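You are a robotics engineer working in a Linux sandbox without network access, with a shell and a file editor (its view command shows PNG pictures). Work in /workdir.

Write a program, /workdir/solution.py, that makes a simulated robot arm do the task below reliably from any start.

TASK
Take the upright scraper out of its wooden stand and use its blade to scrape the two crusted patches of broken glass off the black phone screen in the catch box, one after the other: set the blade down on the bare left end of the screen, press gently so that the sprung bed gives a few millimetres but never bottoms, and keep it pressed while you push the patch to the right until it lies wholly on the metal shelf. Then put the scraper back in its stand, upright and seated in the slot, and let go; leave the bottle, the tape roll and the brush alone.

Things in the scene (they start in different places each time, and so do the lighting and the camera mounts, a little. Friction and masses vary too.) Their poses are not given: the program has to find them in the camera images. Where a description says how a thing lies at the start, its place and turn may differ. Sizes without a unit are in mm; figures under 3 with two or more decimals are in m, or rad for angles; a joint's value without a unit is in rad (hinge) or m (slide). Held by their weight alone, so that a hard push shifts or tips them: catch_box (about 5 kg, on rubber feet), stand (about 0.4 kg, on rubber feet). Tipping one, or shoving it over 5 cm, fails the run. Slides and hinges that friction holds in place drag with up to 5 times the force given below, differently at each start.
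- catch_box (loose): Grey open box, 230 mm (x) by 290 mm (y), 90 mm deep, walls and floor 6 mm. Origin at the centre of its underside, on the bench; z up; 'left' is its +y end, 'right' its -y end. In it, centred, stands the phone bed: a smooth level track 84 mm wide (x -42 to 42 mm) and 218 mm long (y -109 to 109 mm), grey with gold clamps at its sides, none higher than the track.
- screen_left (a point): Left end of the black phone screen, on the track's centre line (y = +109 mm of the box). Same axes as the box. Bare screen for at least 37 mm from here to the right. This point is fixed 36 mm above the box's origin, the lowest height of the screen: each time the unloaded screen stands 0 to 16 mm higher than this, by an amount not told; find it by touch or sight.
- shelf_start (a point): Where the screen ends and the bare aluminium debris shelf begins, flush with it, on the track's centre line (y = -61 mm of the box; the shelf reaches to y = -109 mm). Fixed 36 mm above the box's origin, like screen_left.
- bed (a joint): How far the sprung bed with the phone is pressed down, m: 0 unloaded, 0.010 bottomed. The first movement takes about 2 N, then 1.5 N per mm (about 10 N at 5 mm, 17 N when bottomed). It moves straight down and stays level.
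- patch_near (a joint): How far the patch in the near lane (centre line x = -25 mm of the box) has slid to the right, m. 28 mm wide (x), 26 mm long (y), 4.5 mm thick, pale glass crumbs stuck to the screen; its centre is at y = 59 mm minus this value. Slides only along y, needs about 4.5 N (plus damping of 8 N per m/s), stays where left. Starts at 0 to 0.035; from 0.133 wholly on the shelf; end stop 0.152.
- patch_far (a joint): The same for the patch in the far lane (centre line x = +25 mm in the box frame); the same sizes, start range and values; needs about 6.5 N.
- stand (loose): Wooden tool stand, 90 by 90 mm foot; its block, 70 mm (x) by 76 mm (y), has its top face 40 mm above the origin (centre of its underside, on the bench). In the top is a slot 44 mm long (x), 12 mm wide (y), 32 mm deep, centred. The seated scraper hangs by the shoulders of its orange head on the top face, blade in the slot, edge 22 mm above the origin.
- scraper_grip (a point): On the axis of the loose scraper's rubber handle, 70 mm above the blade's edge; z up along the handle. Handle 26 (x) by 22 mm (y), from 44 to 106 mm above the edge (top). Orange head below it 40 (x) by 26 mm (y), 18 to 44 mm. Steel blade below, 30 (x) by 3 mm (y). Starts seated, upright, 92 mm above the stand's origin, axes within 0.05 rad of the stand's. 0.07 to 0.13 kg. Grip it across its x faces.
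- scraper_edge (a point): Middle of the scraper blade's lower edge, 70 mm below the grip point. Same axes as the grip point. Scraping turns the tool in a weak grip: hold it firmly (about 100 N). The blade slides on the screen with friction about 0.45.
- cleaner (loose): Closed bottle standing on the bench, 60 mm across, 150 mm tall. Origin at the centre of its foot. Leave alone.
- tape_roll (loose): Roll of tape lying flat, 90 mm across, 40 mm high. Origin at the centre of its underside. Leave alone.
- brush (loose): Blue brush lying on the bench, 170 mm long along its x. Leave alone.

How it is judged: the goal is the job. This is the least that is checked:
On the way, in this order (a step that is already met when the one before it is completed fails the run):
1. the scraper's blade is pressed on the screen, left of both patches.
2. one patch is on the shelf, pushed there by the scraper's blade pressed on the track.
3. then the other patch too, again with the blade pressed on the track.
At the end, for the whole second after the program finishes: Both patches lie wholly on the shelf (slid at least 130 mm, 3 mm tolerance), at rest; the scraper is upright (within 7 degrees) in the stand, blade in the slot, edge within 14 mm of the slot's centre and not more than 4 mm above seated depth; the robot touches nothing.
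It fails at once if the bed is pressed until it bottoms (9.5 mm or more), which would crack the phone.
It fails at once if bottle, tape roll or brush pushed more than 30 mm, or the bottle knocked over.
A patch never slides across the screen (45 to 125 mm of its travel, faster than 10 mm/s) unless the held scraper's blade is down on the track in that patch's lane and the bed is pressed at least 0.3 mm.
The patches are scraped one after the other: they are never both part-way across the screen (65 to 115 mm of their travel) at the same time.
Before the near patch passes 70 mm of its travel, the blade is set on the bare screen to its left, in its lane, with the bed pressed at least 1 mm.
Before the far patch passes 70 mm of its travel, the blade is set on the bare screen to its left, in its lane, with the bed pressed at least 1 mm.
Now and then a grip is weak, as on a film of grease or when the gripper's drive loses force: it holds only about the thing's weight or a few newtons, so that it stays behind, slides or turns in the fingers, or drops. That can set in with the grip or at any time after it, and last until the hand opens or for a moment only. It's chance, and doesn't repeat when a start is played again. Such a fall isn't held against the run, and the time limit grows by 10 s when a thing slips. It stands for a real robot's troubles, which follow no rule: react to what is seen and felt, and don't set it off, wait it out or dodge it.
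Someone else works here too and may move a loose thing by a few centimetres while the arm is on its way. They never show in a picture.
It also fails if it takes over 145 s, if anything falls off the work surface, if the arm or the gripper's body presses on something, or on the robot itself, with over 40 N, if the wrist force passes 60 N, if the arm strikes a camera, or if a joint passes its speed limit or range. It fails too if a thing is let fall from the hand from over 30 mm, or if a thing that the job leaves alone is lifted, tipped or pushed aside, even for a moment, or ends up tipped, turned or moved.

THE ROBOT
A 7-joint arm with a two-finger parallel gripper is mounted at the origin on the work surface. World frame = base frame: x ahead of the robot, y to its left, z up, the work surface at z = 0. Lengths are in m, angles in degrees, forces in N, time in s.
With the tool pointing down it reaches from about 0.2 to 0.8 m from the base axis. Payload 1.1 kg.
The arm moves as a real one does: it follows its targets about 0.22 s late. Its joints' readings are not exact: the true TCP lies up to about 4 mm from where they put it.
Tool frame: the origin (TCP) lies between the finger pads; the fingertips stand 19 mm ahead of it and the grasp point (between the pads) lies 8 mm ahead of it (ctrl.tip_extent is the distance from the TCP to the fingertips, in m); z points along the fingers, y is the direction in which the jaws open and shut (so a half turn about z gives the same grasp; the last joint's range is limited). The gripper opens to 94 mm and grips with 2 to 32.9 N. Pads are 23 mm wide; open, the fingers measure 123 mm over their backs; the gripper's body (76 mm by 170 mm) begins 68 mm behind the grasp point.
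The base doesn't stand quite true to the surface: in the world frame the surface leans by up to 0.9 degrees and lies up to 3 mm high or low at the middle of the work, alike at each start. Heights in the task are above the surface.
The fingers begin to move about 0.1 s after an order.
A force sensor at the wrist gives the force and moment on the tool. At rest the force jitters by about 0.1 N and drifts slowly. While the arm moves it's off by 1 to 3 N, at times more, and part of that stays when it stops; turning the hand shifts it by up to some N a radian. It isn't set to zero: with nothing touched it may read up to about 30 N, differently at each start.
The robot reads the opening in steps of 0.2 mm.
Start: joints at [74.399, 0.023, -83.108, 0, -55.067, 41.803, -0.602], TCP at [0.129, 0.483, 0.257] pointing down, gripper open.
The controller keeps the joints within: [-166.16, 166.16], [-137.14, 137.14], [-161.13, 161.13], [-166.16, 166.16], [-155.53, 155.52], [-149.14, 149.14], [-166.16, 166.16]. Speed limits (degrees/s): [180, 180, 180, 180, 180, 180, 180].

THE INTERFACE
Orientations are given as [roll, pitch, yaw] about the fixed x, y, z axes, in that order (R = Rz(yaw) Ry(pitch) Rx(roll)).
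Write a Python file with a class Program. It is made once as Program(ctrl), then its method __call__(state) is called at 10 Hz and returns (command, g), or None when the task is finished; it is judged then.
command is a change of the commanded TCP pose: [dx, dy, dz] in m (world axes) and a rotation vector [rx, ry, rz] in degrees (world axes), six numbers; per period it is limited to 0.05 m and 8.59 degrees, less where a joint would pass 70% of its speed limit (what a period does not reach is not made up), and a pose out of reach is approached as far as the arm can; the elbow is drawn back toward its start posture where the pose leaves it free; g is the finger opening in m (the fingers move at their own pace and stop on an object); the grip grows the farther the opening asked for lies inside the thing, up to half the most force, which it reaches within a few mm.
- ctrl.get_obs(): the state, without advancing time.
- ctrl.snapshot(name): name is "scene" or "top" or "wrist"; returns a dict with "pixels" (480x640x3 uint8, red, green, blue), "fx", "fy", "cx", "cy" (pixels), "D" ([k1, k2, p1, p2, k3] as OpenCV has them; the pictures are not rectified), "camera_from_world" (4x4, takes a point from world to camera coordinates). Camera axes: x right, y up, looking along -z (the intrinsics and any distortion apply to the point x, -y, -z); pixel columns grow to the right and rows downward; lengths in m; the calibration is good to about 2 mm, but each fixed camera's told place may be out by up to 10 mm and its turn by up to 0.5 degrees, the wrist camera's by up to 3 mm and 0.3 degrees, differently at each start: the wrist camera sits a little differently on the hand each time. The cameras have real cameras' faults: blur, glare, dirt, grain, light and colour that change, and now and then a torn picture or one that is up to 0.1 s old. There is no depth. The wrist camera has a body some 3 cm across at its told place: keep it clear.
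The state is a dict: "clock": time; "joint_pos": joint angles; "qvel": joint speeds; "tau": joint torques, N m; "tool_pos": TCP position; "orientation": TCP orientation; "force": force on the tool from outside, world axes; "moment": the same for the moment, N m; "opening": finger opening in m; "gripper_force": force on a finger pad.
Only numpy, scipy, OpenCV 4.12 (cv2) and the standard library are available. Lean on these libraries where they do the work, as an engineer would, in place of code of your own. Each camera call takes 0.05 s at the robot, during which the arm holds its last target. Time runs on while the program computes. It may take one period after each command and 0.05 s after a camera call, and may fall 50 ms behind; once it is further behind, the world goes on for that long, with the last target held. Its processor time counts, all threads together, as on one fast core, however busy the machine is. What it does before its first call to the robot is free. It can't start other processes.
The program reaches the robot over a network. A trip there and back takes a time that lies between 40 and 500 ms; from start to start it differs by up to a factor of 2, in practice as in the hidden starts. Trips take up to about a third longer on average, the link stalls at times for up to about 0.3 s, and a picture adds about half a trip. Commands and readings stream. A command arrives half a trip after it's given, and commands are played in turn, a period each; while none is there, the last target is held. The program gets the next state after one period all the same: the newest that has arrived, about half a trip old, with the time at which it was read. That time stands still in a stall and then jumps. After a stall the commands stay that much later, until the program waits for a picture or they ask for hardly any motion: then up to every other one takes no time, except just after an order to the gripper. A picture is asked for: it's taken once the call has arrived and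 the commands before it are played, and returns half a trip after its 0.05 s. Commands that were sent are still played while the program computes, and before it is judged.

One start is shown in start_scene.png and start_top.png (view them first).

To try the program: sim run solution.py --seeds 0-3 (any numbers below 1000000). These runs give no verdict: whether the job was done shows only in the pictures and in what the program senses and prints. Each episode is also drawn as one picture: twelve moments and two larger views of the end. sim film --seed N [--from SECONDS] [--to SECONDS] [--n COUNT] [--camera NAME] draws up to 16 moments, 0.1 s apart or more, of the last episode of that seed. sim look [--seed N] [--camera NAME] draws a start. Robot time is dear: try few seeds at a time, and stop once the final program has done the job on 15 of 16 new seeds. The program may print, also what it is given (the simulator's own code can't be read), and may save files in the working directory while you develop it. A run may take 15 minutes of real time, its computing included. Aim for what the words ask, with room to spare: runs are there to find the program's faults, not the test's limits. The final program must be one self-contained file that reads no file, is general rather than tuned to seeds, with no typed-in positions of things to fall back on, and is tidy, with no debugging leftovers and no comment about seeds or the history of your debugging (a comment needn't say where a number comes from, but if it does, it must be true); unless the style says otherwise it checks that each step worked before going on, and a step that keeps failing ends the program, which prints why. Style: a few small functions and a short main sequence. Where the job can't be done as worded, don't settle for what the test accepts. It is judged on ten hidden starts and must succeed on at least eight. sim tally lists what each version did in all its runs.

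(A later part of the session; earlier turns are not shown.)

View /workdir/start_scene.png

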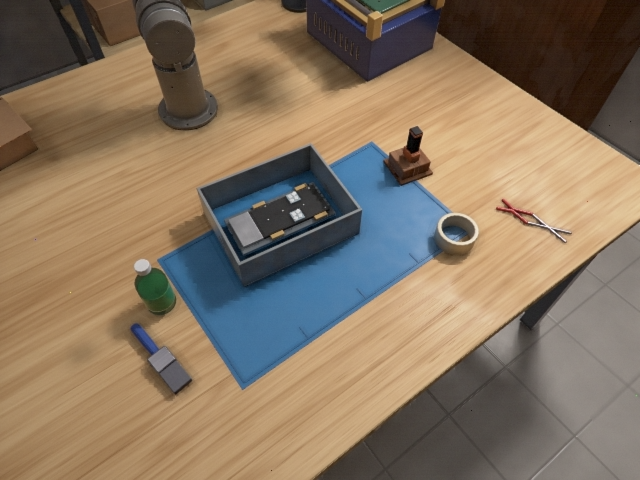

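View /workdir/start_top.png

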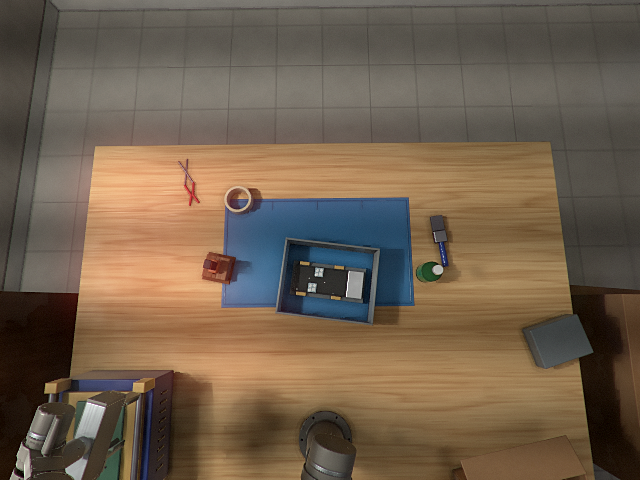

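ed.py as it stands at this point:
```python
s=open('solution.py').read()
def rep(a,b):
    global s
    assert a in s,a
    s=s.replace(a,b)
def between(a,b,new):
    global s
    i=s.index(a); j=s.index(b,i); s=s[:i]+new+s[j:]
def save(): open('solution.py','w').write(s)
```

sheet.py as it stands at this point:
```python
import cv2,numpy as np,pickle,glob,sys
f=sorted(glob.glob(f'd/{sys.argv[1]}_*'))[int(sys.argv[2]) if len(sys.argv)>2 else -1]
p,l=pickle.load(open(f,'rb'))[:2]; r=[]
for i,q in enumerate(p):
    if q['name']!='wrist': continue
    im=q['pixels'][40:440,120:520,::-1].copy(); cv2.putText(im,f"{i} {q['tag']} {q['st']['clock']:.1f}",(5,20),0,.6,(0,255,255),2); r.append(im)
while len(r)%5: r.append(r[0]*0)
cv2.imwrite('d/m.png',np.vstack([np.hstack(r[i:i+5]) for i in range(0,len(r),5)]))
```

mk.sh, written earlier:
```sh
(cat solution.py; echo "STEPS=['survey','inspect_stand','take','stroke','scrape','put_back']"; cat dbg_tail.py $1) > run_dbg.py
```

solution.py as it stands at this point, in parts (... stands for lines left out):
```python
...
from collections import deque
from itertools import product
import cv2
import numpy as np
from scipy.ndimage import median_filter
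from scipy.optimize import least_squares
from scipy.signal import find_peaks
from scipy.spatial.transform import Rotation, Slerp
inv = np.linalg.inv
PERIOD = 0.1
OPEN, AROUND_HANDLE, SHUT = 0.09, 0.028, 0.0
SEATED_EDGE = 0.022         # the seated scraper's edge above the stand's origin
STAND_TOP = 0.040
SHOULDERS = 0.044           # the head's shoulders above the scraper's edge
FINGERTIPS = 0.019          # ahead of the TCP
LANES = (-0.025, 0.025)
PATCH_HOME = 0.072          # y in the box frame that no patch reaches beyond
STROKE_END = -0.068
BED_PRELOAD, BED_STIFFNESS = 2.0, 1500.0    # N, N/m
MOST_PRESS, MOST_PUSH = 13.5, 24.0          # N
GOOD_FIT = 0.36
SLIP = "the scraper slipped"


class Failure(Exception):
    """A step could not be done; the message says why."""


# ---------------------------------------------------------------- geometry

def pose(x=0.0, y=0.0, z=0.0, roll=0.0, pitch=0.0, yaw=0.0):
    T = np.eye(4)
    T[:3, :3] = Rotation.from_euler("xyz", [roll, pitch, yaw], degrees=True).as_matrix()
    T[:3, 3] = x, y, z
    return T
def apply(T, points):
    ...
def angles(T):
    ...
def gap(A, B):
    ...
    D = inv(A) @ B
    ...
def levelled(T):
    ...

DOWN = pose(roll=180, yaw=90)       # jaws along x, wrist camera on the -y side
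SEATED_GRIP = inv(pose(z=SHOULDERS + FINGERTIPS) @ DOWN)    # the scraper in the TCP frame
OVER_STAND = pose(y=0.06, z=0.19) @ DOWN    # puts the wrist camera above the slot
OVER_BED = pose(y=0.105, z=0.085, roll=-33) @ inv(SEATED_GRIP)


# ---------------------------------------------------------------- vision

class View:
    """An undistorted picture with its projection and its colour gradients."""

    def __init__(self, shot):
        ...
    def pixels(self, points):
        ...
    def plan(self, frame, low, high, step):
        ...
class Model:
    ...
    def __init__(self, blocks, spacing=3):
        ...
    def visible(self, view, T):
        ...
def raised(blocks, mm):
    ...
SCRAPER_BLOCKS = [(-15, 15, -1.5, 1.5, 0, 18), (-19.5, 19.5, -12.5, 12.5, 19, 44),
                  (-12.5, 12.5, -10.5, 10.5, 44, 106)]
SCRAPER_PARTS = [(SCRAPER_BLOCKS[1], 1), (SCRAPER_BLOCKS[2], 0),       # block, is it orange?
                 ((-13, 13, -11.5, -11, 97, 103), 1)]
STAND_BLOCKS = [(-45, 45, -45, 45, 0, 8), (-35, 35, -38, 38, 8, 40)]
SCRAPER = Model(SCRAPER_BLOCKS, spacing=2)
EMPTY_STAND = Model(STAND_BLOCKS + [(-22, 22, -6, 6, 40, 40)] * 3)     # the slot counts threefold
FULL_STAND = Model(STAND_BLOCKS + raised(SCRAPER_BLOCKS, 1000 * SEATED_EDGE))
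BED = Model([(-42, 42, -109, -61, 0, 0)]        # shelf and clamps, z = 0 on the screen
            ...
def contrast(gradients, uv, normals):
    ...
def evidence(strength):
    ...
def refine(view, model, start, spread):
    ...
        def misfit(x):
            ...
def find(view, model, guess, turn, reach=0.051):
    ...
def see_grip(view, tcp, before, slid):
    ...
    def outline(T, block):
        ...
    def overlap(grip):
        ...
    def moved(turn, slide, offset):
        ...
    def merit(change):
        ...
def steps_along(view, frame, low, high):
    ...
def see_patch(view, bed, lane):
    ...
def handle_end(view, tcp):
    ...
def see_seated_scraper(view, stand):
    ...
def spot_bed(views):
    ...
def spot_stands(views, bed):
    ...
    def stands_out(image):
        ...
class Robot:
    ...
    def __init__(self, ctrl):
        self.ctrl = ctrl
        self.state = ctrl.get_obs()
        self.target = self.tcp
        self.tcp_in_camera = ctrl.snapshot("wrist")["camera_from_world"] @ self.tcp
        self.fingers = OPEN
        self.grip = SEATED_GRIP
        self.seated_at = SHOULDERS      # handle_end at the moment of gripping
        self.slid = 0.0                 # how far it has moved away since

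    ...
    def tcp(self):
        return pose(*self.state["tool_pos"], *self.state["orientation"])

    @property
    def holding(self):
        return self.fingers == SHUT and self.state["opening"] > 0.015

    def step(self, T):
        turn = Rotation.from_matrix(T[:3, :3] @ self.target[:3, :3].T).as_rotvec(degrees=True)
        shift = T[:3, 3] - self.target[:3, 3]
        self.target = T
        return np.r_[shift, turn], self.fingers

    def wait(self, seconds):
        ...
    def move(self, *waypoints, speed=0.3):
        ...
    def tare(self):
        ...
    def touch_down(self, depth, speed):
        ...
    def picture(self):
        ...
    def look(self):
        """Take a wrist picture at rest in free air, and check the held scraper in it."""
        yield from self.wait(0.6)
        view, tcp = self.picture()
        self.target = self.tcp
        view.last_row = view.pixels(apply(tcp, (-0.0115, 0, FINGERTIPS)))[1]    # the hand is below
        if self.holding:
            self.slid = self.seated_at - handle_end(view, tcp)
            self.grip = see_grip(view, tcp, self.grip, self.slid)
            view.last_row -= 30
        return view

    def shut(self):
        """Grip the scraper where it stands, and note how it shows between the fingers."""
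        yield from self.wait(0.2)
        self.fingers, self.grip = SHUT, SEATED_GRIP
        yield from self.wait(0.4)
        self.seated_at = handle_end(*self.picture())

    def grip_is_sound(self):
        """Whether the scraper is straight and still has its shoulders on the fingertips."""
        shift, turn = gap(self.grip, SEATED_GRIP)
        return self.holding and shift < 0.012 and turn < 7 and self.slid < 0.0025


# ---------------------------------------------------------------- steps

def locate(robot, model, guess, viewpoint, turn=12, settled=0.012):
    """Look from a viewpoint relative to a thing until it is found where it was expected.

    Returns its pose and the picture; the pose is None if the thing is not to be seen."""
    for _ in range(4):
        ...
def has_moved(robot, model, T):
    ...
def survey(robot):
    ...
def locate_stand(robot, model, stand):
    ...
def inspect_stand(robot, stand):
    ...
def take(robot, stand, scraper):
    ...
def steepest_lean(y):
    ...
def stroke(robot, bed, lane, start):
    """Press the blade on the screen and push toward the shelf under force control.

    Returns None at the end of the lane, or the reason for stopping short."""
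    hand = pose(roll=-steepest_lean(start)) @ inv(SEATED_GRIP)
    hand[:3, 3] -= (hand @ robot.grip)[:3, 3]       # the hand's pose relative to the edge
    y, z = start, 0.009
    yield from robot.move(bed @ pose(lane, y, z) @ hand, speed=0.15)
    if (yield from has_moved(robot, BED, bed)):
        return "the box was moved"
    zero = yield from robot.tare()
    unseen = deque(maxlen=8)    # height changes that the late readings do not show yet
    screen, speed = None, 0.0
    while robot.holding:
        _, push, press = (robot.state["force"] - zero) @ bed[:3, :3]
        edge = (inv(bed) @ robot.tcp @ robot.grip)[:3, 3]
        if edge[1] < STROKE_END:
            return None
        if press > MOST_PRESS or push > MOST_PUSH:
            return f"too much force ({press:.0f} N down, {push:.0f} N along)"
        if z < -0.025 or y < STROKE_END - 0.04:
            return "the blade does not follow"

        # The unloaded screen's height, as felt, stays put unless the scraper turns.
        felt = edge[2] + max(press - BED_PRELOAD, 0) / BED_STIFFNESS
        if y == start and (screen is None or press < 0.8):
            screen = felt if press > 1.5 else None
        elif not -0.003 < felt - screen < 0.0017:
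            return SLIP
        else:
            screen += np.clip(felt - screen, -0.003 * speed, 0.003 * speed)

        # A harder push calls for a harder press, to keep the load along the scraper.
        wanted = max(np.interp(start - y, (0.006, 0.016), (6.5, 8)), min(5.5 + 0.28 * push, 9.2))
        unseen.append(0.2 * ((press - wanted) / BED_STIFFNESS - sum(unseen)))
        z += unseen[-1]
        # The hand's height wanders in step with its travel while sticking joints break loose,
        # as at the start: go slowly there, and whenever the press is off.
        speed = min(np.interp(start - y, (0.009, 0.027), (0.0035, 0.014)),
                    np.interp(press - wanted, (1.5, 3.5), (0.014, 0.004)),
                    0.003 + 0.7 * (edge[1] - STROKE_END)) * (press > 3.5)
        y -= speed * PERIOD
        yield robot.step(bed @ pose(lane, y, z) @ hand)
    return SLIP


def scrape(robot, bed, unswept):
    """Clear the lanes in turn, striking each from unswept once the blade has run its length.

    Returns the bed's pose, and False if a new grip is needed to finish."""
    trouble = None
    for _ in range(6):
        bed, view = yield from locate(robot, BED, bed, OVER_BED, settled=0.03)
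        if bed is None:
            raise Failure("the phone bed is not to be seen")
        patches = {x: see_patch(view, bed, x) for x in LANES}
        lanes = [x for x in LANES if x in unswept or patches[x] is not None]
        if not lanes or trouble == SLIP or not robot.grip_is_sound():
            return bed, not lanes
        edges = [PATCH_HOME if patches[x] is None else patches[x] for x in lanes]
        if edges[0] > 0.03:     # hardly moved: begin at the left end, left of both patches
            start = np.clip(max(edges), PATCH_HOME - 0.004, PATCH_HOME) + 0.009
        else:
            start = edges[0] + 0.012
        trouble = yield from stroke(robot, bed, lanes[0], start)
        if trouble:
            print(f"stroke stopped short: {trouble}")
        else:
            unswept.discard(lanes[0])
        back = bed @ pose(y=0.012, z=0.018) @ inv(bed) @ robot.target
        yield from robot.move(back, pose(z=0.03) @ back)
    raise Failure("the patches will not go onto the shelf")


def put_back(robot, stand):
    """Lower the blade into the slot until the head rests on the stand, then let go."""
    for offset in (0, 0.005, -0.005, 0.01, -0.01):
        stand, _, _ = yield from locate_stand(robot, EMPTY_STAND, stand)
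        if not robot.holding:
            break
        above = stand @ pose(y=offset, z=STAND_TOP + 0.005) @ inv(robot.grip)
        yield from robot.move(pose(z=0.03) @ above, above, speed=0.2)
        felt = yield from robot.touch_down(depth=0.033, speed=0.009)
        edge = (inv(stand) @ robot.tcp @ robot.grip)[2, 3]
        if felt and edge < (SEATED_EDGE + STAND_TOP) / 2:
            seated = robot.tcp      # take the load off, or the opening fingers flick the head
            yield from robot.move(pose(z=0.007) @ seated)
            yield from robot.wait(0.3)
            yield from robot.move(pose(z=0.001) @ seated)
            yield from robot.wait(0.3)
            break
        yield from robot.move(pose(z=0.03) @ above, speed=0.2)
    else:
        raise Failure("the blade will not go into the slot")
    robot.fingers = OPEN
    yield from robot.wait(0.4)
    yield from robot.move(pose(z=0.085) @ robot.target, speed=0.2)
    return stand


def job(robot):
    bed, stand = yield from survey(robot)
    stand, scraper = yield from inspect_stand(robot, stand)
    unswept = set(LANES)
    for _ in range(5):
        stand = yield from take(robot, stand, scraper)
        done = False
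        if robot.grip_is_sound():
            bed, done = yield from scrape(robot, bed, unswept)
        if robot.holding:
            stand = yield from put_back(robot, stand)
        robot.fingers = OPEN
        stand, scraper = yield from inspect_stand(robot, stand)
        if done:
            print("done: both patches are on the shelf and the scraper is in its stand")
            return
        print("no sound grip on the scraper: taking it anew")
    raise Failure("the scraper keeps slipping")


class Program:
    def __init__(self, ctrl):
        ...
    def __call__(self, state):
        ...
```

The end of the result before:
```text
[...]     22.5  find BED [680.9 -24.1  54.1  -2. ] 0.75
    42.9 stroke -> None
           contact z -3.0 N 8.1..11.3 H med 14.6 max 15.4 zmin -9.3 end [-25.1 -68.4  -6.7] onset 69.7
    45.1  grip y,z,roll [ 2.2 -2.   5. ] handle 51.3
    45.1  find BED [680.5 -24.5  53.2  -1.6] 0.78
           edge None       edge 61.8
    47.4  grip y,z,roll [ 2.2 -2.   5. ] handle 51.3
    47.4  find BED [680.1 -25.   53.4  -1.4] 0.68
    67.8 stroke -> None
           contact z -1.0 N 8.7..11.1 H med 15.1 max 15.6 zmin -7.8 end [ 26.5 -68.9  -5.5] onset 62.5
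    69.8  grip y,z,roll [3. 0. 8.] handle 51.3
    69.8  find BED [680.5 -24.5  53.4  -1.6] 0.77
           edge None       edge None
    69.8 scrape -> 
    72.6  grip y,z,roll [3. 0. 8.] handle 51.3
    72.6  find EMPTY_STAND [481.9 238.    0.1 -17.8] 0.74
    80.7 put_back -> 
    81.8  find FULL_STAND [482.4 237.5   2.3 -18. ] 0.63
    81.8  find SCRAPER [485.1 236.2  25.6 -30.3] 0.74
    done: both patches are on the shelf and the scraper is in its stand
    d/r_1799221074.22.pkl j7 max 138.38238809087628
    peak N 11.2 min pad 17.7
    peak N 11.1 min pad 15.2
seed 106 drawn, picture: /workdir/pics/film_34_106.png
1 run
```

```bash
cd /workdir; python3 - <<'E'
import pickle,glob,numpy as np
np.set_printoptions(precision=1,suppress=True)
p,l,S=pickle.load(open(glob.glob('d/r_*1074.22*')[0],'rb'))
for s in l:
    t=s['clock']
    if 77.8<t<81.5 or 18.5<t<18.8: print(round(t,1),s['force']-l[-1]['force'],round(s['gripper_force'],1),s['tool_pos']*1000,s['cmd'][:3,3]*1000,s['opening'],s['orientation'])
E
sim film --seed 106 --from 79.2 --to 81.6 --n 16 --camera wrist
```

```text
18.6 [ 0.  -1.2 -1.6] 17.7 [500.5 295.2 189. ] [549.8 248.7 187.1] 0.025929 [180.    0.2  72.5]
18.7 [-0.4 -0.5 -2. ] 17.7 [502.9 293.3 189.1] [567.6 231.9 186.5] 0.025929 [179.9   0.7  72.9]
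18.8 [ 0.7  0.8 -2.1] 17.7 [507.6 290.1 188.9] [586.5 214.1 185.8] 0.025929 [179.8   1.7  73.5]
77.9 [ 0.3 -0.8 -1.3] 16.7 [481.7 237.   89.8] [481.6 237.1  84.8] 0.025929 [180.    8.   72.2]
78.0 [ 0.1 -0.5 -1.2] 16.7 [481.7 237.   89.1] [481.6 237.1  83.9] 0.025929 [180.    8.   72.2]
78.1 [ 0.5 -0.8 -1.3] 16.7 [481.6 237.   88. ] [481.6 237.1  83. ] 0.025929 [180.    8.   72.2]
78.2 [ 0.6 -0.7 -1. ] 16.7 [481.6 237.   87.1] [481.6 237.1  82.1] 0.025929 [180.    8.   72.2]
78.2 [ 0.2 -0.9 -1.2] 16.7 [481.6 237.   86.5] [481.6 237.1  81.2] 0.025929 [180.    8.   72.2]
78.2 [ 0.2 -0.9 -1.2] 16.7 [481.6 237.   86.5] [481.6 237.1  80.3] 0.025929 [180.    8.   72.2]
78.5 [-0.6 -1.   3.4] 16.9 [481.6 237.   85.1] [481.6 237.1  79.4] 0.025929 [180.    8.   72.2]
78.5 [-1.8 -1.4  7.2] 17.1 [481.7 237.   85. ] [481.6 237.1  85.8] 0.025929 [180.    8.   72.2]
78.7 [-2.6 -2.  10.4] 17.3 [481.7 237.   85. ] [481.6 237.   92.1] 0.025929 [180.    8.   72.2]
78.8 [-3.3 -2.2 13.6] 17.4 [481.7 237.   84.9] [481.6 237.   92.1] 0.025929 [180.    8.   72.2]
78.9 [-4.3 -2.5 16.9] 17.6 [481.7 237.   84.9] [481.6 237.   92.1] 0.025929 [180.    8.   72.1]
79.0 [-4.4 -2.7 17.7] 17.6 [481.7 237.   84.9] [481.6 237.   92.1] 0.025929 [180.    8.   72.1]
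79.0 [-4.4 -2.5 17.7] 17.6 [481.7 237.   84.9] [481.6 237.   89.1] 0.025929 [180.    8.   72.1]
79.2 [-0.6 -0.9 13.9] 17.8 [481.6 237.   84.9] [481.6 237.   86.1] 0.025929 [-180.     8.1   72.1]
79.3 [ 1.1 -0.3 11.8] 17.8 [481.6 237.   84.9] [481.6 237.   86.1] 0.025929 [-180.     8.1   72.1]
79.3 [1.5 0.1 8.3] 17.6 [481.6 237.   85. ] [481.6 237.   86.1] 0.025929 [-180.     8.1   72.1]
79.5 [1.7 0.  8.2] 17.6 [481.6 237.   85. ] [481.6 237.   86.1] 0.025929 [-180.     8.1   72.1]
79.6 [1.8 0.1 8.2] 17.6 [481.6 237.   85. ] [481.6 237.   86.1] 0.025929 [-180.     8.1   72.1]
79.7 [1.8 0.1 8.3] 17.6 [481.6 237.   85. ] [481.6 237.   86.1] 0.025929 [-180.     8.1   72.1]
79.8 [ 0.6 -0.3  9.3] 17.6 [481.6 237.   85. ] [481.6 237.   86.1] 0.025929 [-180.     8.1   72.1]
79.9 [ 0.3 -0.5  9.6] 17.5 [481.6 237.   85. ] [481.6 237.   86.1] 0.025929 [-180.     8.1   72.1]
80.0 [-2.5 -1.3  6.6] 3.3 [481.3 236.9  84.8] [481.6 237.   89.8] 0.029145 [-180.     8.1   72.1]
80.1 [-1.3 -0.4  4.5] 2.4 [481.4 236.9  84.8] [481.6 237.   99.4] 0.048039 [-180.     8.1   72.1]
80.2 [ 0.4 -0.6 -0.3] 0.0 [481.6 237.   84.7] [481.6 237.  113. ] 0.068139 [180.    8.   72.1]
80.3 [ 0.3 -0.7 -0.4] 0.0 [481.7 237.1  84.7] [481.6 237.  128.6] 0.085827 [180.    8.   72.1]
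80.4 [ 0.4 -0.7 -0.3] 0.0 [481.7 237.1  84.7] [481.6 237.  144.2] 0.089445 [180.    8.   72.1]
80.5 [ 0.8 -0.3 -0.5] 0.0 [481.4 236.9  84.8] [481.6 237.  157.8] 0.089847 [-180.     8.1   72.1]
80.6 [-0.3 -0.8 -0.7] 0.0 [478.5 235.1  89.6] [481.6 237.  167.5] 0.090048 [-179.6    8.5   72.2]
80.7 [-0.6 -0.5  0.2] 0.0 [479.7 235.7 102.4] [481.6 237.  171.1] 0.090048 [-179.8    8.3   72.2]
80.7 [-0.8 -0.9  0.7] 0.0 [480.8 236.2 111.7] [483.6 243.1 173. ] 0.090048 [-179.9    8.2   72.2]
80.9 [0.3 0.4 0.2] 0.0 [482.1 236.7 135.6] [488.2 257.5 177.4] 0.090048 [179.9   8.   72.1]
81.0 [ 0.6 -1.   0.2] 0.0 [482.4 236.8 148.6] [493.7 274.6 182.7] 0.090048 [179.9   8.   72.1]
81.0 [ 0.4 -0.4 -0.3] 0.0 [482.5 236.8 157.3] [498.4 289.  187.2] 0.090048 [179.9   8.   72.1]
81.2 [ 0.2 -0.9 -1. ] 0.0 [483.  237.1 167. ] [500.3 295.1 189. ] 0.090048 [179.8   7.9  72.1]
81.3 [ 0.3 -1.3 -0.3] 0.0 [483.9 239.9 170.4] [500.3 295.1 189. ] 0.090048 [179.9   7.5  72.1]
81.4 [-0.6 -1.7 -0.5] 0.0 [485.7 249.2 176.1] [500.3 295.1 189. ] 0.090048 [-179.9    6.1   72. ]
81.5 [ 0.8 -1.9 -0.5] 0.0 [490.2 259.8 182.3] [500.3 295.1 189. ] 0.090048 [179.9   4.4  71.9]
picture: /workdir/pics/part_1_106.png
```

```bash
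cd /workdir; python3 - <<'E'
from ed import *
rep("        self.slid = 0.0                 # how far it has moved away since\n","        self.slipped = False\n")
between("        if self.holding:\n            self.slid","# ----------------------------------------------------------"+"------ steps",'''        if self.holding:
            slid = self.seated_at - handle_end(view, tcp)
            grip = see_grip(view, tcp, self.grip, slid)
            shift, turn = gap(grip, self.grip)
            self.slipped |= slid > 0.0025 or shift > 0.012 or turn > 12
            if self.slipped:
                self.grip = grip
            view.last_row -= 30
        return view

    def shut(self):
        """Grip the scraper where it stands, and note how it sits between the fingers."""
        yield from self.wait(0.2)
        self.fingers, self.slipped = SHUT, False
        yield from self.wait(0.4)
        self.seated_at = handle_end(*self.picture())
        # The camera looks along the handle at a slant: a sideways offset shifts its end.
        self.grip = SEATED_GRIP @ pose(y=np.clip(0.48 * (self.seated_at - 0.046), -0.004, 0.004))


''')
rep('''    def step(self, T):''','''    @property
    def grip_is_sound(self):
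        return self.holding and not self.slipped

    def step(self, T):''')
rep("grip_is_sound()","grip_is_sound")
rep("    trouble = None\n    for _ in range(6):","    for _ in range(6):")
rep("if not lanes or trouble == SLIP or not robot.grip_is_sound:","if not lanes or not robot.grip_is_sound:")
rep("    while robot.holding:\n        _, push","    while robot.grip_is_sound:\n        _, push")
rep("""< 0.0017:
            return SLIP
""","""< 0.0017:
            robot.slipped = True
            break
""")
rep("    return SLIP\n",'    return "the scraper slipped"\n')
rep('SLIP = "the scraper slipped"\n','')
rep("""pose(z=0.007) @ seated)
            yield from robot.wait(0.3)""","""pose(z=0.012) @ seated)
            yield from robot.wait(0.3)""")
save()
E
sh mk.sh; (cat run_dbg.py; echo "EV=[('push',3.),('push',4.)]; G=.02597"; cat fault_tail.py) > fa.py;  (cat run_dbg.py; echo "EV=[('grip',0.),('push',.2)]; G=.02597"; cat fault_tail.py) > fb.py
(sim run fa.py --seeds 110 > d/fa.txt &  sim run fb.py --seeds 106 > d/fb.txt; wait); cat d/fa.txt d/fb.txt
```

```text
seed 110: ran (124.62 s, 4.04 s of it while the program computed)
  peaks (forces smoothed over 0.04 s; joint_speed as a share of its limit): {'wrist_N': 21.16, 'joint_speed': 0.3}
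  printed:
    5.9  find FULL_STAND [415.4 240.4   0.3  11.5] 0.6
    7.8  find FULL_STAND [415.2 240.5  -0.1  11.4] 0.59
    7.8  find SCRAPER [412.3 239.   25.3  10.5] 0.68
    10.3  find FULL_STAND [416.  240.7   2.5  11.6] 0.61
    18.0  grip y,z,roll [2. 0. 0.] handle 50.2
    18.0 take -> (np.float64(-1.8), np.float64(50.2))
    20.8  grip y,z,roll [2. 0. 0.] handle 49.8
    20.8  find BED [542.6 -82.   37.3  -0.4] 0.79
           edge 49.8       edge 54.8
    23.2  grip y,z,roll [2. 0. 0.] handle 49.8
    23.2  find BED [543.  -81.9  38.5  -0.5] 0.74
    36.7 INJECT push
    38.9 stroke -> the scraper slipped
           contact z -1.1 N 8.1..11.9 H med 14.3 max 15.0 zmin -7.0 end [-24.  -15.3  -4.7] onset 50.4
    stroke stopped short: the scraper slipped
    40.7  grip y,z,roll [ 3.  0. 24.] handle 51.3
    40.7  find BED [542.5 -81.6  37.8  -0.4] 0.78
           edge -14.2       edge 54.3
    40.7 scrape -> 
    43.6  grip y,z,roll [ 3.  0. 24.] handle 47.8
    43.6  find EMPTY_STAND [413.7 240.    0.5  11.4] 0.63
    50.8 put_back -> 
    52.0  find FULL_STAND [413.9 240.1  -0.4  11. ] 0.58
    52.0  find SCRAPER [415.3 240.6  21.7  10.8] 0.64
    no sound grip on the scraper: taking it anew
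    54.5  find FULL_STAND [414.1 240.8  -0.3  10.9] 0.6
    61.8  grip y,z,roll [1.8 0.  0. ] handle 49.2
    61.8 take -> (np.float64(-1.8), np.float64(49.8))
    64.5  grip y,z,roll [1.8 0.  0. ] handle 48.8
    64.5  find BED [542.5 -81.6  37.6  -0.4] 0.79
           edge -14.2       edge 54.3
    67.4  grip y,z,roll [1.8 0.  0. ] handle 48.8
    67.4  find BED [543.5 -81.8  36.9  -0.6] 0.77
    75.0 stroke -> the scraper slipped
           contact z 5.3 N 6.6..11.7 H med 2.0 max 12.3 zmin -0.1 end [-25.9 -19.5   0.5] onset -15.3
    stroke stopped short: the scraper slipped
    76.8  grip y,z,roll [ 21.8 -44.2  23. ] handle -11.2
    76.8  find BED [542.5 -81.7  37.6  -0.4] 0.79
           edge -13.7       edge 54.3
    76.8 scrape -> 
    78.0 INJECT push
    79.8  grip y,z,roll [ 21.8 -44.2  23. ] handle 40.2
    79.8  find EMPTY_STAND [413.8 239.8  -0.2  11. ] 0.63
    88.7  grip y,z,roll [ 21.8 -44.2  23. ] handle 40.2
    88.7  find EMPTY_STAND [413.8 240.1   0.5  11. ] 0.63
    97.7  grip y,z,roll [ 21.8 -44.2  23. ] handle 40.2
    97.7  find EMPTY_STAND [413.7 239.9   0.1  11.1] 0.63
    106.4  grip y,z,roll [ 21.8 -44.2  23. ] handle 40.2
    106.4  find EMPTY_STAND [413.8 240.    0.1  10.9] 0.63
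    115.2  grip y,z,roll [ 21.8 -44.2  23. ] handle 40.2
    115.2  find EMPTY_STAND [413.8 240.2   0.2  10.9] 0.63
    stopped: the blade will not go into the slot
    d/r_1799221525.34.pkl j7 max 127.12231328637424
    peak N 16.0 min pad 13.4
    peak N 13.7 min pad 9.0
seed 110 drawn, picture: /workdir/pics/film_36_110.png
1 run
seed 106: stopped at 145.01 s: out of time (145.01 s, 4.67 s of it while the program computed)
  peaks (forces smoothed over 0.04 s; joint_speed as a share of its limit): {'wrist_N': 20.58, 'joint_speed': 0.28}
  printed:
    5.9  find FULL_STAND [482.6 238.4   0.4 -18.5] 0.71
    7.8  find FULL_STAND [482.  238.7   1.4 -17.5] 0.67
    7.8  find SCRAPER [480.2 236.9  25.9 -19.8] 0.7
    10.2  find FULL_STAND [482.6 238.7  -0.  -18. ] 0.67
    14.4 INJECT grip
    17.2  grip y,z,roll [2.3 0.  0. ] handle 50.8
    17.2 take -> (np.float64(-0.9), np.float64(50.8))
    20.0  grip y,z,roll [2.3 0.  0. ] handle 50.2
    20.0  find BED [680.4 -24.4  53.7  -1.6] 0.78
           edge 66.8       edge 61.8
    22.4  grip y,z,roll [2.3 0.  0. ] handle 50.2
    22.4  find BED [680.8 -24.1  54.8  -1.8] 0.79
    28.7 stroke -> the scraper slipped
    stroke stopped short: the scraper slipped
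    30.1  grip y,z,roll [ 1.  0. -4.] handle 50.8
    30.1  find BED [680.5 -24.4  53.6  -1.6] 0.78
           edge 66.8       edge 61.8
    30.1 scrape -> 
    32.8  grip y,z,roll [ 1.  0. -4.] handle 51.3
    32.8  find EMPTY_STAND [482.2 238.7  -0.6 -18.1] 0.73
    40.5 put_back -> 
    41.6  find FULL_STAND [482.2 238.4   0.  -17.7] 0.68
    41.6  find SCRAPER [481.3 240.1  23.9 -17.9] 0.72
    no sound grip on the scraper: taking it anew
    44.1  find FULL_STAND [482.7 239.3   0.7 -18.2] 0.63
    51.3  grip y,z,roll [1.3 0.  0. ] handle 48.8
    51.3 take -> (np.float64(-1.1), np.float64(48.8))
    54.0  grip y,z,roll [1.3 0.  0. ] handle 48.8
    54.0  find BED [680.4 -24.3  53.6  -1.6] 0.79
           edge 66.8       edge 61.8
    56.3  grip y,z,roll [1.3 0.  0. ] handle 48.8
    56.3  find BED [680.7 -24.1  54.8  -1.8] 0.79
    65.9 INJECT push
    66.7 stroke -> the scraper slipped
           contact z -0.3 N 9.5..12.5 H med 4.0 max 15.0 zmin -6.9 end [-25.8  57.1  -5.3] onset 67.3
    stroke stopped short: the scraper slipped
    68.2  grip y,z,roll [ 2.7 -1.9 19. ] handle 46.8
    68.2  find BED [680.5 -24.2  53.6  -1.6] 0.78
           edge 59.3       edge 61.8
    68.2 scrape -> 
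    71.1  grip y,z,roll [ 2.7 -1.9 19. ] handle 47.2
    71.1  find EMPTY_STAND [482.2 238.7  -0.5 -18. ] 0.73
    78.5 put_back -> 
    79.7  find FULL_STAND [482.4 238.5   0.7 -18.5] 0.66
    79.7  find SCRAPER [483.  237.9  24.2 -17.1] 0.68
    no sound grip on the scraper: taking it anew
    82.2  find FULL_STAND [482.6 238.7   0.8 -18.3] 0.66
    89.5  grip y,z,roll [2. 0. 0.] handle 50.8
    89.5 take -> (np.float64(-1.1), np.float64(50.2))
    92.2  grip y,z,roll [2. 0. 0.] handle 50.2
    92.2  find BED [680.4 -24.3  53.6  -1.6] 0.79
           edge 59.3       edge 61.8
    94.6  grip y,z,roll [2. 0. 0.] handle 50.2
    94.6  find BED [680.7 -24.   54.9  -1.8] 0.79
    114.7 stroke -> None
           contact z -0.1 N 9.0..11.1 H med 15.1 max 15.6 zmin -6.8 end [-26.3 -68.5  -4.4] onset 59.5
    116.8  grip y,z,roll [2. 0. 0.] handle 50.2
    116.8  find BED [680.5 -24.4  53.4  -1.5] 0.78
           edge None       edge 61.8
    119.1  grip y,z,roll [2. 0. 0.] handle 50.2
    119.1  find BED [680.3 -24.6  53.8  -1.5] 0.77
    138.1 stroke -> None
           contact z 1.6 N 8.1..11.1 H med 14.8 max 15.5 zmin -5.0 end [ 27.1 -68.1  -2.9] onset 61.4
    140.1  grip y,z,roll [ 3.1 -2.   4. ] handle 50.8
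    140.1  find BED [680.5 -24.7  53.2  -1.6] 0.78
           edge None       edge None
    140.1 scrape -> 
    142.9  grip y,z,roll [1. 0. 8.] handle 50.8
    142.9  find EMPTY_STAND [482.3 238.7  -0.5 -18.2] 0.74
seed 106 drawn, picture: /workdir/pics/film_35_106.png
1 run
```

```bash
cd /workdir; python3 - <<'E'
import pickle,glob,numpy as np,cv2
np.set_printoptions(precision=1,suppress=True)
p,l,S=pickle.load(open(glob.glob('d/r_*1525.34*')[0],'rb'))
for a,b,c in((36.5,40.1,25.5),(69.5,76.3,68.8)):
  f0=[s for s in l if s['clock']>c][0]['force']
  for s in l:
    t=s['clock']
    if a<t<b and (t<41 or t>73.5 or int(t*10)%4==0): print(round(t,2),s['force']-f0,round(s['gripper_force'],1),s['tool_pos']*1000,s['cmd'][:3,3]*1000,s['opening'])
  print()
E
python3 sheet.py r $(ls d/r_* | grep -n 1525.34 | cut -d: -f1 | awk '{print $1-1}')
```

View /workdir/d/m.png

```text
36.58 [-2.4 14.8 10.1] 30.9 [518.5 -29.7  83.3] [517.9 -46.2  89.1] 0.025929
36.68 [-2.5 14.5 10. ] 30.9 [518.5 -31.2  83.4] [517.9 -47.6  89.1] 0.025929
36.76 [-2.4 14.9 10.4] 30.9 [518.5 -32.3  83.4] [517.9 -49.   89.1] 0.025929
36.87 [-2.4 14.8  9.5] 30.9 [518.5 -33.8  83.4] [517.9 -50.4  89.2] 0.025929
36.99 [-2.5 14.5  9.8] 30.9 [518.5 -35.6  83.5] [517.9 -51.8  89.2] 0.025929
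37.07 [-1.9 14.8  9.9] 30.9 [518.5 -36.6  83.5] [517.9 -53.2  89.2] 0.025929
37.18 [-2.3 14.7  9.5] 30.9 [518.5 -38.2  83.5] [517.8 -54.6  89.2] 0.025929
37.27 [-2.4 14.5  9.9] 24.9 [518.5 -39.5  83.5] [517.8 -56.   89.2] 0.025929
37.38 [-2.3 14.7 11.2] 13.5 [518.6 -41.3  83.9] [517.8 -57.4  89.2] 0.025929
37.49 [-2.1 14.9 10.8] 13.4 [518.6 -42.9  84.1] [517.8 -58.7  89.4] 0.025929
37.53 [-2.3 14.8 10.8] 13.4 [518.6 -43.5  84.1] [517.8 -60.1  89.6] 0.025929
37.67 [-2.5 14.4 11. ] 13.4 [518.6 -45.4  84. ] [517.8 -61.5  89.7] 0.025929
37.78 [-2.2 14.1 11. ] 13.4 [518.6 -47.   84.1] [517.8 -62.8  89.8] 0.025929
37.88 [-2.1 14.2 11.1] 13.4 [518.6 -48.4  84.1] [517.8 -64.1  89.9] 0.025929
37.98 [-1.9 14.2 10.8] 13.4 [518.6 -49.7  84.2] [517.8 -65.4  90. ] 0.025929
38.08 [-2.3 14.3 10.8] 13.4 [518.6 -50.9  84.2] [517.8 -66.8  90. ] 0.025929
38.17 [-2.1 14.7 10.8] 13.4 [518.6 -52.3  84.3] [517.7 -68.2  90. ] 0.025929
38.26 [-2.1 14.6 10.9] 13.4 [518.6 -53.4  84.4] [517.7 -69.6  90.1] 0.025929
38.37 [-2.  14.4 10.4] 13.4 [518.6 -54.9  84.5] [517.7 -71.   90.1] 0.025929
38.46 [-2.2 14.4 10.3] 13.4 [518.6 -56.1  84.5] [517.7 -72.4  90.2] 0.025929
38.58 [-2.1 14.3 10.5] 13.4 [518.6 -57.6  84.6] [517.7 -73.8  90.2] 0.025929
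38.66 [-2.1 14.2 10.4] 13.4 [518.6 -58.8  84.6] [517.7 -75.2  90.3] 0.025929
38.79 [-2.2 14.9 11. ] 13.5 [518.6 -60.7  84.7] [517.7 -76.6  90.3] 0.025929
38.88 [-2.6 14.8 12. ] 13.8 [518.6 -62.   85. ] [517.7 -77.9  90.5] 0.025929
38.99 [-2.3 14.7 12.9] 14.2 [518.7 -63.6  85.4] [517.7 -73.5  97.2] 0.025929
39.09 [-3.1 14.6 14.1] 14.4 [518.8 -65.2  85.8] [517.8 -65.9 112.7] 0.025929
39.16 [-3.3 14.5 14.7] 14.4 [518.8 -66.3  86.1] [517.8 -65.9 130.4] 0.025929
39.27 [-2.9 14.  15.9] 14.3 [518.9 -68.3  86.7] [517.8 -65.9 138.5] 0.025929
39.38 [-3.8 12.1 15.6] 14.0 [518.9 -69.8  87.6] [518.9 -60.6 140.1] 0.025929
39.49 [-0.7  8.8 11.4] 10.5 [518.7 -70.1  90.1] [521.8 -46.7 144.2] 0.025929
39.59 [1.4 3.1 1.7] 6.4 [517.9 -70.7  97.5] [526.  -26.9 150.1] 0.025929
39.67 [-1.9 -0.8 -0.7] 0.9 [514.  -72.3 108. ] [530.7  -4.3 156.8] 0.025929
39.75 [-0.7 -0.2  0.3] 1.0 [514.9 -71.5 119. ] [535.5  18.3 163.6] 0.025929
39.88 [-0.6  0.  -0.2] 1.0 [518.1 -65.1 133.4] [539.6  38.1 169.4] 0.025929
39.98 [-0.5 -1.  -0.8] 1.0 [520.2 -54.5 140.5] [542.6  52.  173.6] 0.025929
40.07 [ 1.1 -0.4  0.3] 1.0 [523.7 -41.5 147.9] [543.7  57.3 175.2] 0.025929

69.62 [-0.4 -0.2  0.8] 16.5 [517.6 -45.6  93.1] [517.7 -45.4  92.1] 0.025929
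70.03 [-0.4 -0.3  3.4] 16.4 [517.7 -45.6  92.3] [517.7 -45.4  91.3] 0.025929
70.42 [-0.3 -0.   4.7] 16.5 [517.6 -45.5  91.1] [517.7 -46.8  91.1] 0.025929
70.82 [0.  1.2 5.5] 16.5 [517.7 -46.5  90.5] [517.7 -48.2  90.9] 0.025929
71.22 [-0.1  1.1  6.1] 16.5 [517.5 -47.9  90. ] [517.7 -49.6  90.8] 0.025929
71.28 [-0.2  1.2  6.2] 16.5 [517.4 -48.1  89.9] [517.7 -50.   90.8] 0.025929
71.6 [-0.3  1.2  6.6] 16.5 [517.2 -49.2  89.5] [517.7 -51.   90.9] 0.025929
72.42 [-0.4  1.7  7.2] 16.5 [516.9 -52.3  88.9] [517.7 -53.8  91.1] 0.025929
72.82 [-0.6  1.9  7.8] 16.5 [516.9 -53.8  88.6] [517.7 -55.3  91.3] 0.025929
73.23 [-0.4  1.9  8.2] 16.5 [516.8 -55.4  88.3] [517.6 -57.   91.5] 0.025929
73.53 [-0.5  1.7  8.6] 16.5 [516.7 -56.6  88.1] [517.6 -58.6  91.7] 0.025929
73.6 [-0.3  2.1  8.7] 16.5 [516.7 -56.9  88. ] [517.6 -59.2  91.7] 0.025929
73.72 [-0.2  2.1  8.8] 16.5 [516.6 -57.5  87.9] [517.6 -59.8  91.8] 0.025929
73.82 [-0.3  2.9  9. ] 16.5 [516.6 -57.9  87.8] [517.6 -60.5  91.9] 0.025929
73.92 [-0.8  3.9  9.5] 16.5 [516.6 -58.1  87.6] [517.6 -61.2  92. ] 0.025929
74.0 [-1.4  5.1  9.6] 16.5 [516.7 -58.3  87.4] [517.6 -61.9  92.1] 0.025929
74.12 [-1.9  6.4  9.4] 16.5 [516.7 -58.6  87.7] [517.6 -62.7  92.2] 0.025929
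74.23 [-2.7  8.1  9.8] 16.5 [516.7 -58.8  87.7] [517.6 -63.5  92.3] 0.025929
74.3 [-2.9  9.1  9.9] 16.5 [516.7 -59.   87.7] [517.6 -64.4  92.4] 0.025929
74.42 [-3.6 11.1 10.1] 16.5 [516.8 -59.3  87.7] [517.6 -65.4  92.5] 0.025929
74.48 [-4. 12. 10.] 16.5 [516.8 -59.4  87.7] [517.6 -66.3  92.5] 0.025929
74.62 [-4.3 12.2 10.6] 16.5 [516.9 -60.   87.8] [517.6 -67.4  92.6] 0.025929
74.72 [-3.6 11.7 11.1] 16.5 [516.9 -60.7  87.9] [517.6 -68.5  92.6] 0.025929
74.83 [-3.8 11.9 11.2] 16.5 [517.  -61.5  88.1] [517.6 -69.5  92.8] 0.025929
74.93 [-3.3 12.  11.6] 16.5 [517.  -62.2  88.2] [517.6 -70.4  93. ] 0.025929
75.0 [-3.9 12.  11.7] 16.5 [517.  -62.8  88.2] [517.6 -71.2  93.2] 0.025929
75.13 [-3.6 11.8 12.4] 16.5 [517.  -63.9  88.3] [517.6 -66.7  99.9] 0.025929
75.22 [-3.4 11.6 12.7] 16.5 [517.  -64.7  88.4] [517.6 -59.2 115.4] 0.025929
75.33 [-3.  11.8 13.2] 16.5 [517.  -65.6  88.5] [517.6 -59.2 133.1] 0.025929
75.42 [-3.3 11.5 13.7] 16.5 [517.  -66.4  88.7] [517.6 -59.2 141.2] 0.025929
75.53 [-4.5 11.2 12.3] 16.5 [517.  -66.7  89.3] [518.7 -54.2 142.7] 0.025929
75.63 [-1.   9.3  7.9] 16.4 [516.8 -66.9  91.8] [521.6 -40.9 146.5] 0.025929
75.72 [ 0.6  4.6 -0.9] 16.4 [516.5 -66.9  97.9] [525.8 -22.2 152. ] 0.025929
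75.83 [-1.5 -1.1 -0.4] 16.4 [513.3 -67.8 113.6] [530.5  -0.7 158.3] 0.025929
75.93 [-0.4 -1.   0.4] 16.4 [516.1 -64.9 127.7] [535.2  20.7 164.6] 0.025929
76.03 [-0.3 -0.5 -0.5] 16.4 [517.9 -58.8 135.8] [539.3  39.5 170.1] 0.025929
76.12 [-0.9  0.4 -1. ] 16.4 [520.  -47.7 142.3] [542.2  52.7 174. ] 0.025929
76.22 [-1.3 -0.  -0.6] 16.4 [524.3 -31.9 150.9] [543.3  57.7 175.4] 0.025929
76.23 [-0.8 -0.2 -0.4] 16.4 [524.7 -30.4 151.5] [543.3  57.7 175.4] 0.025929
```

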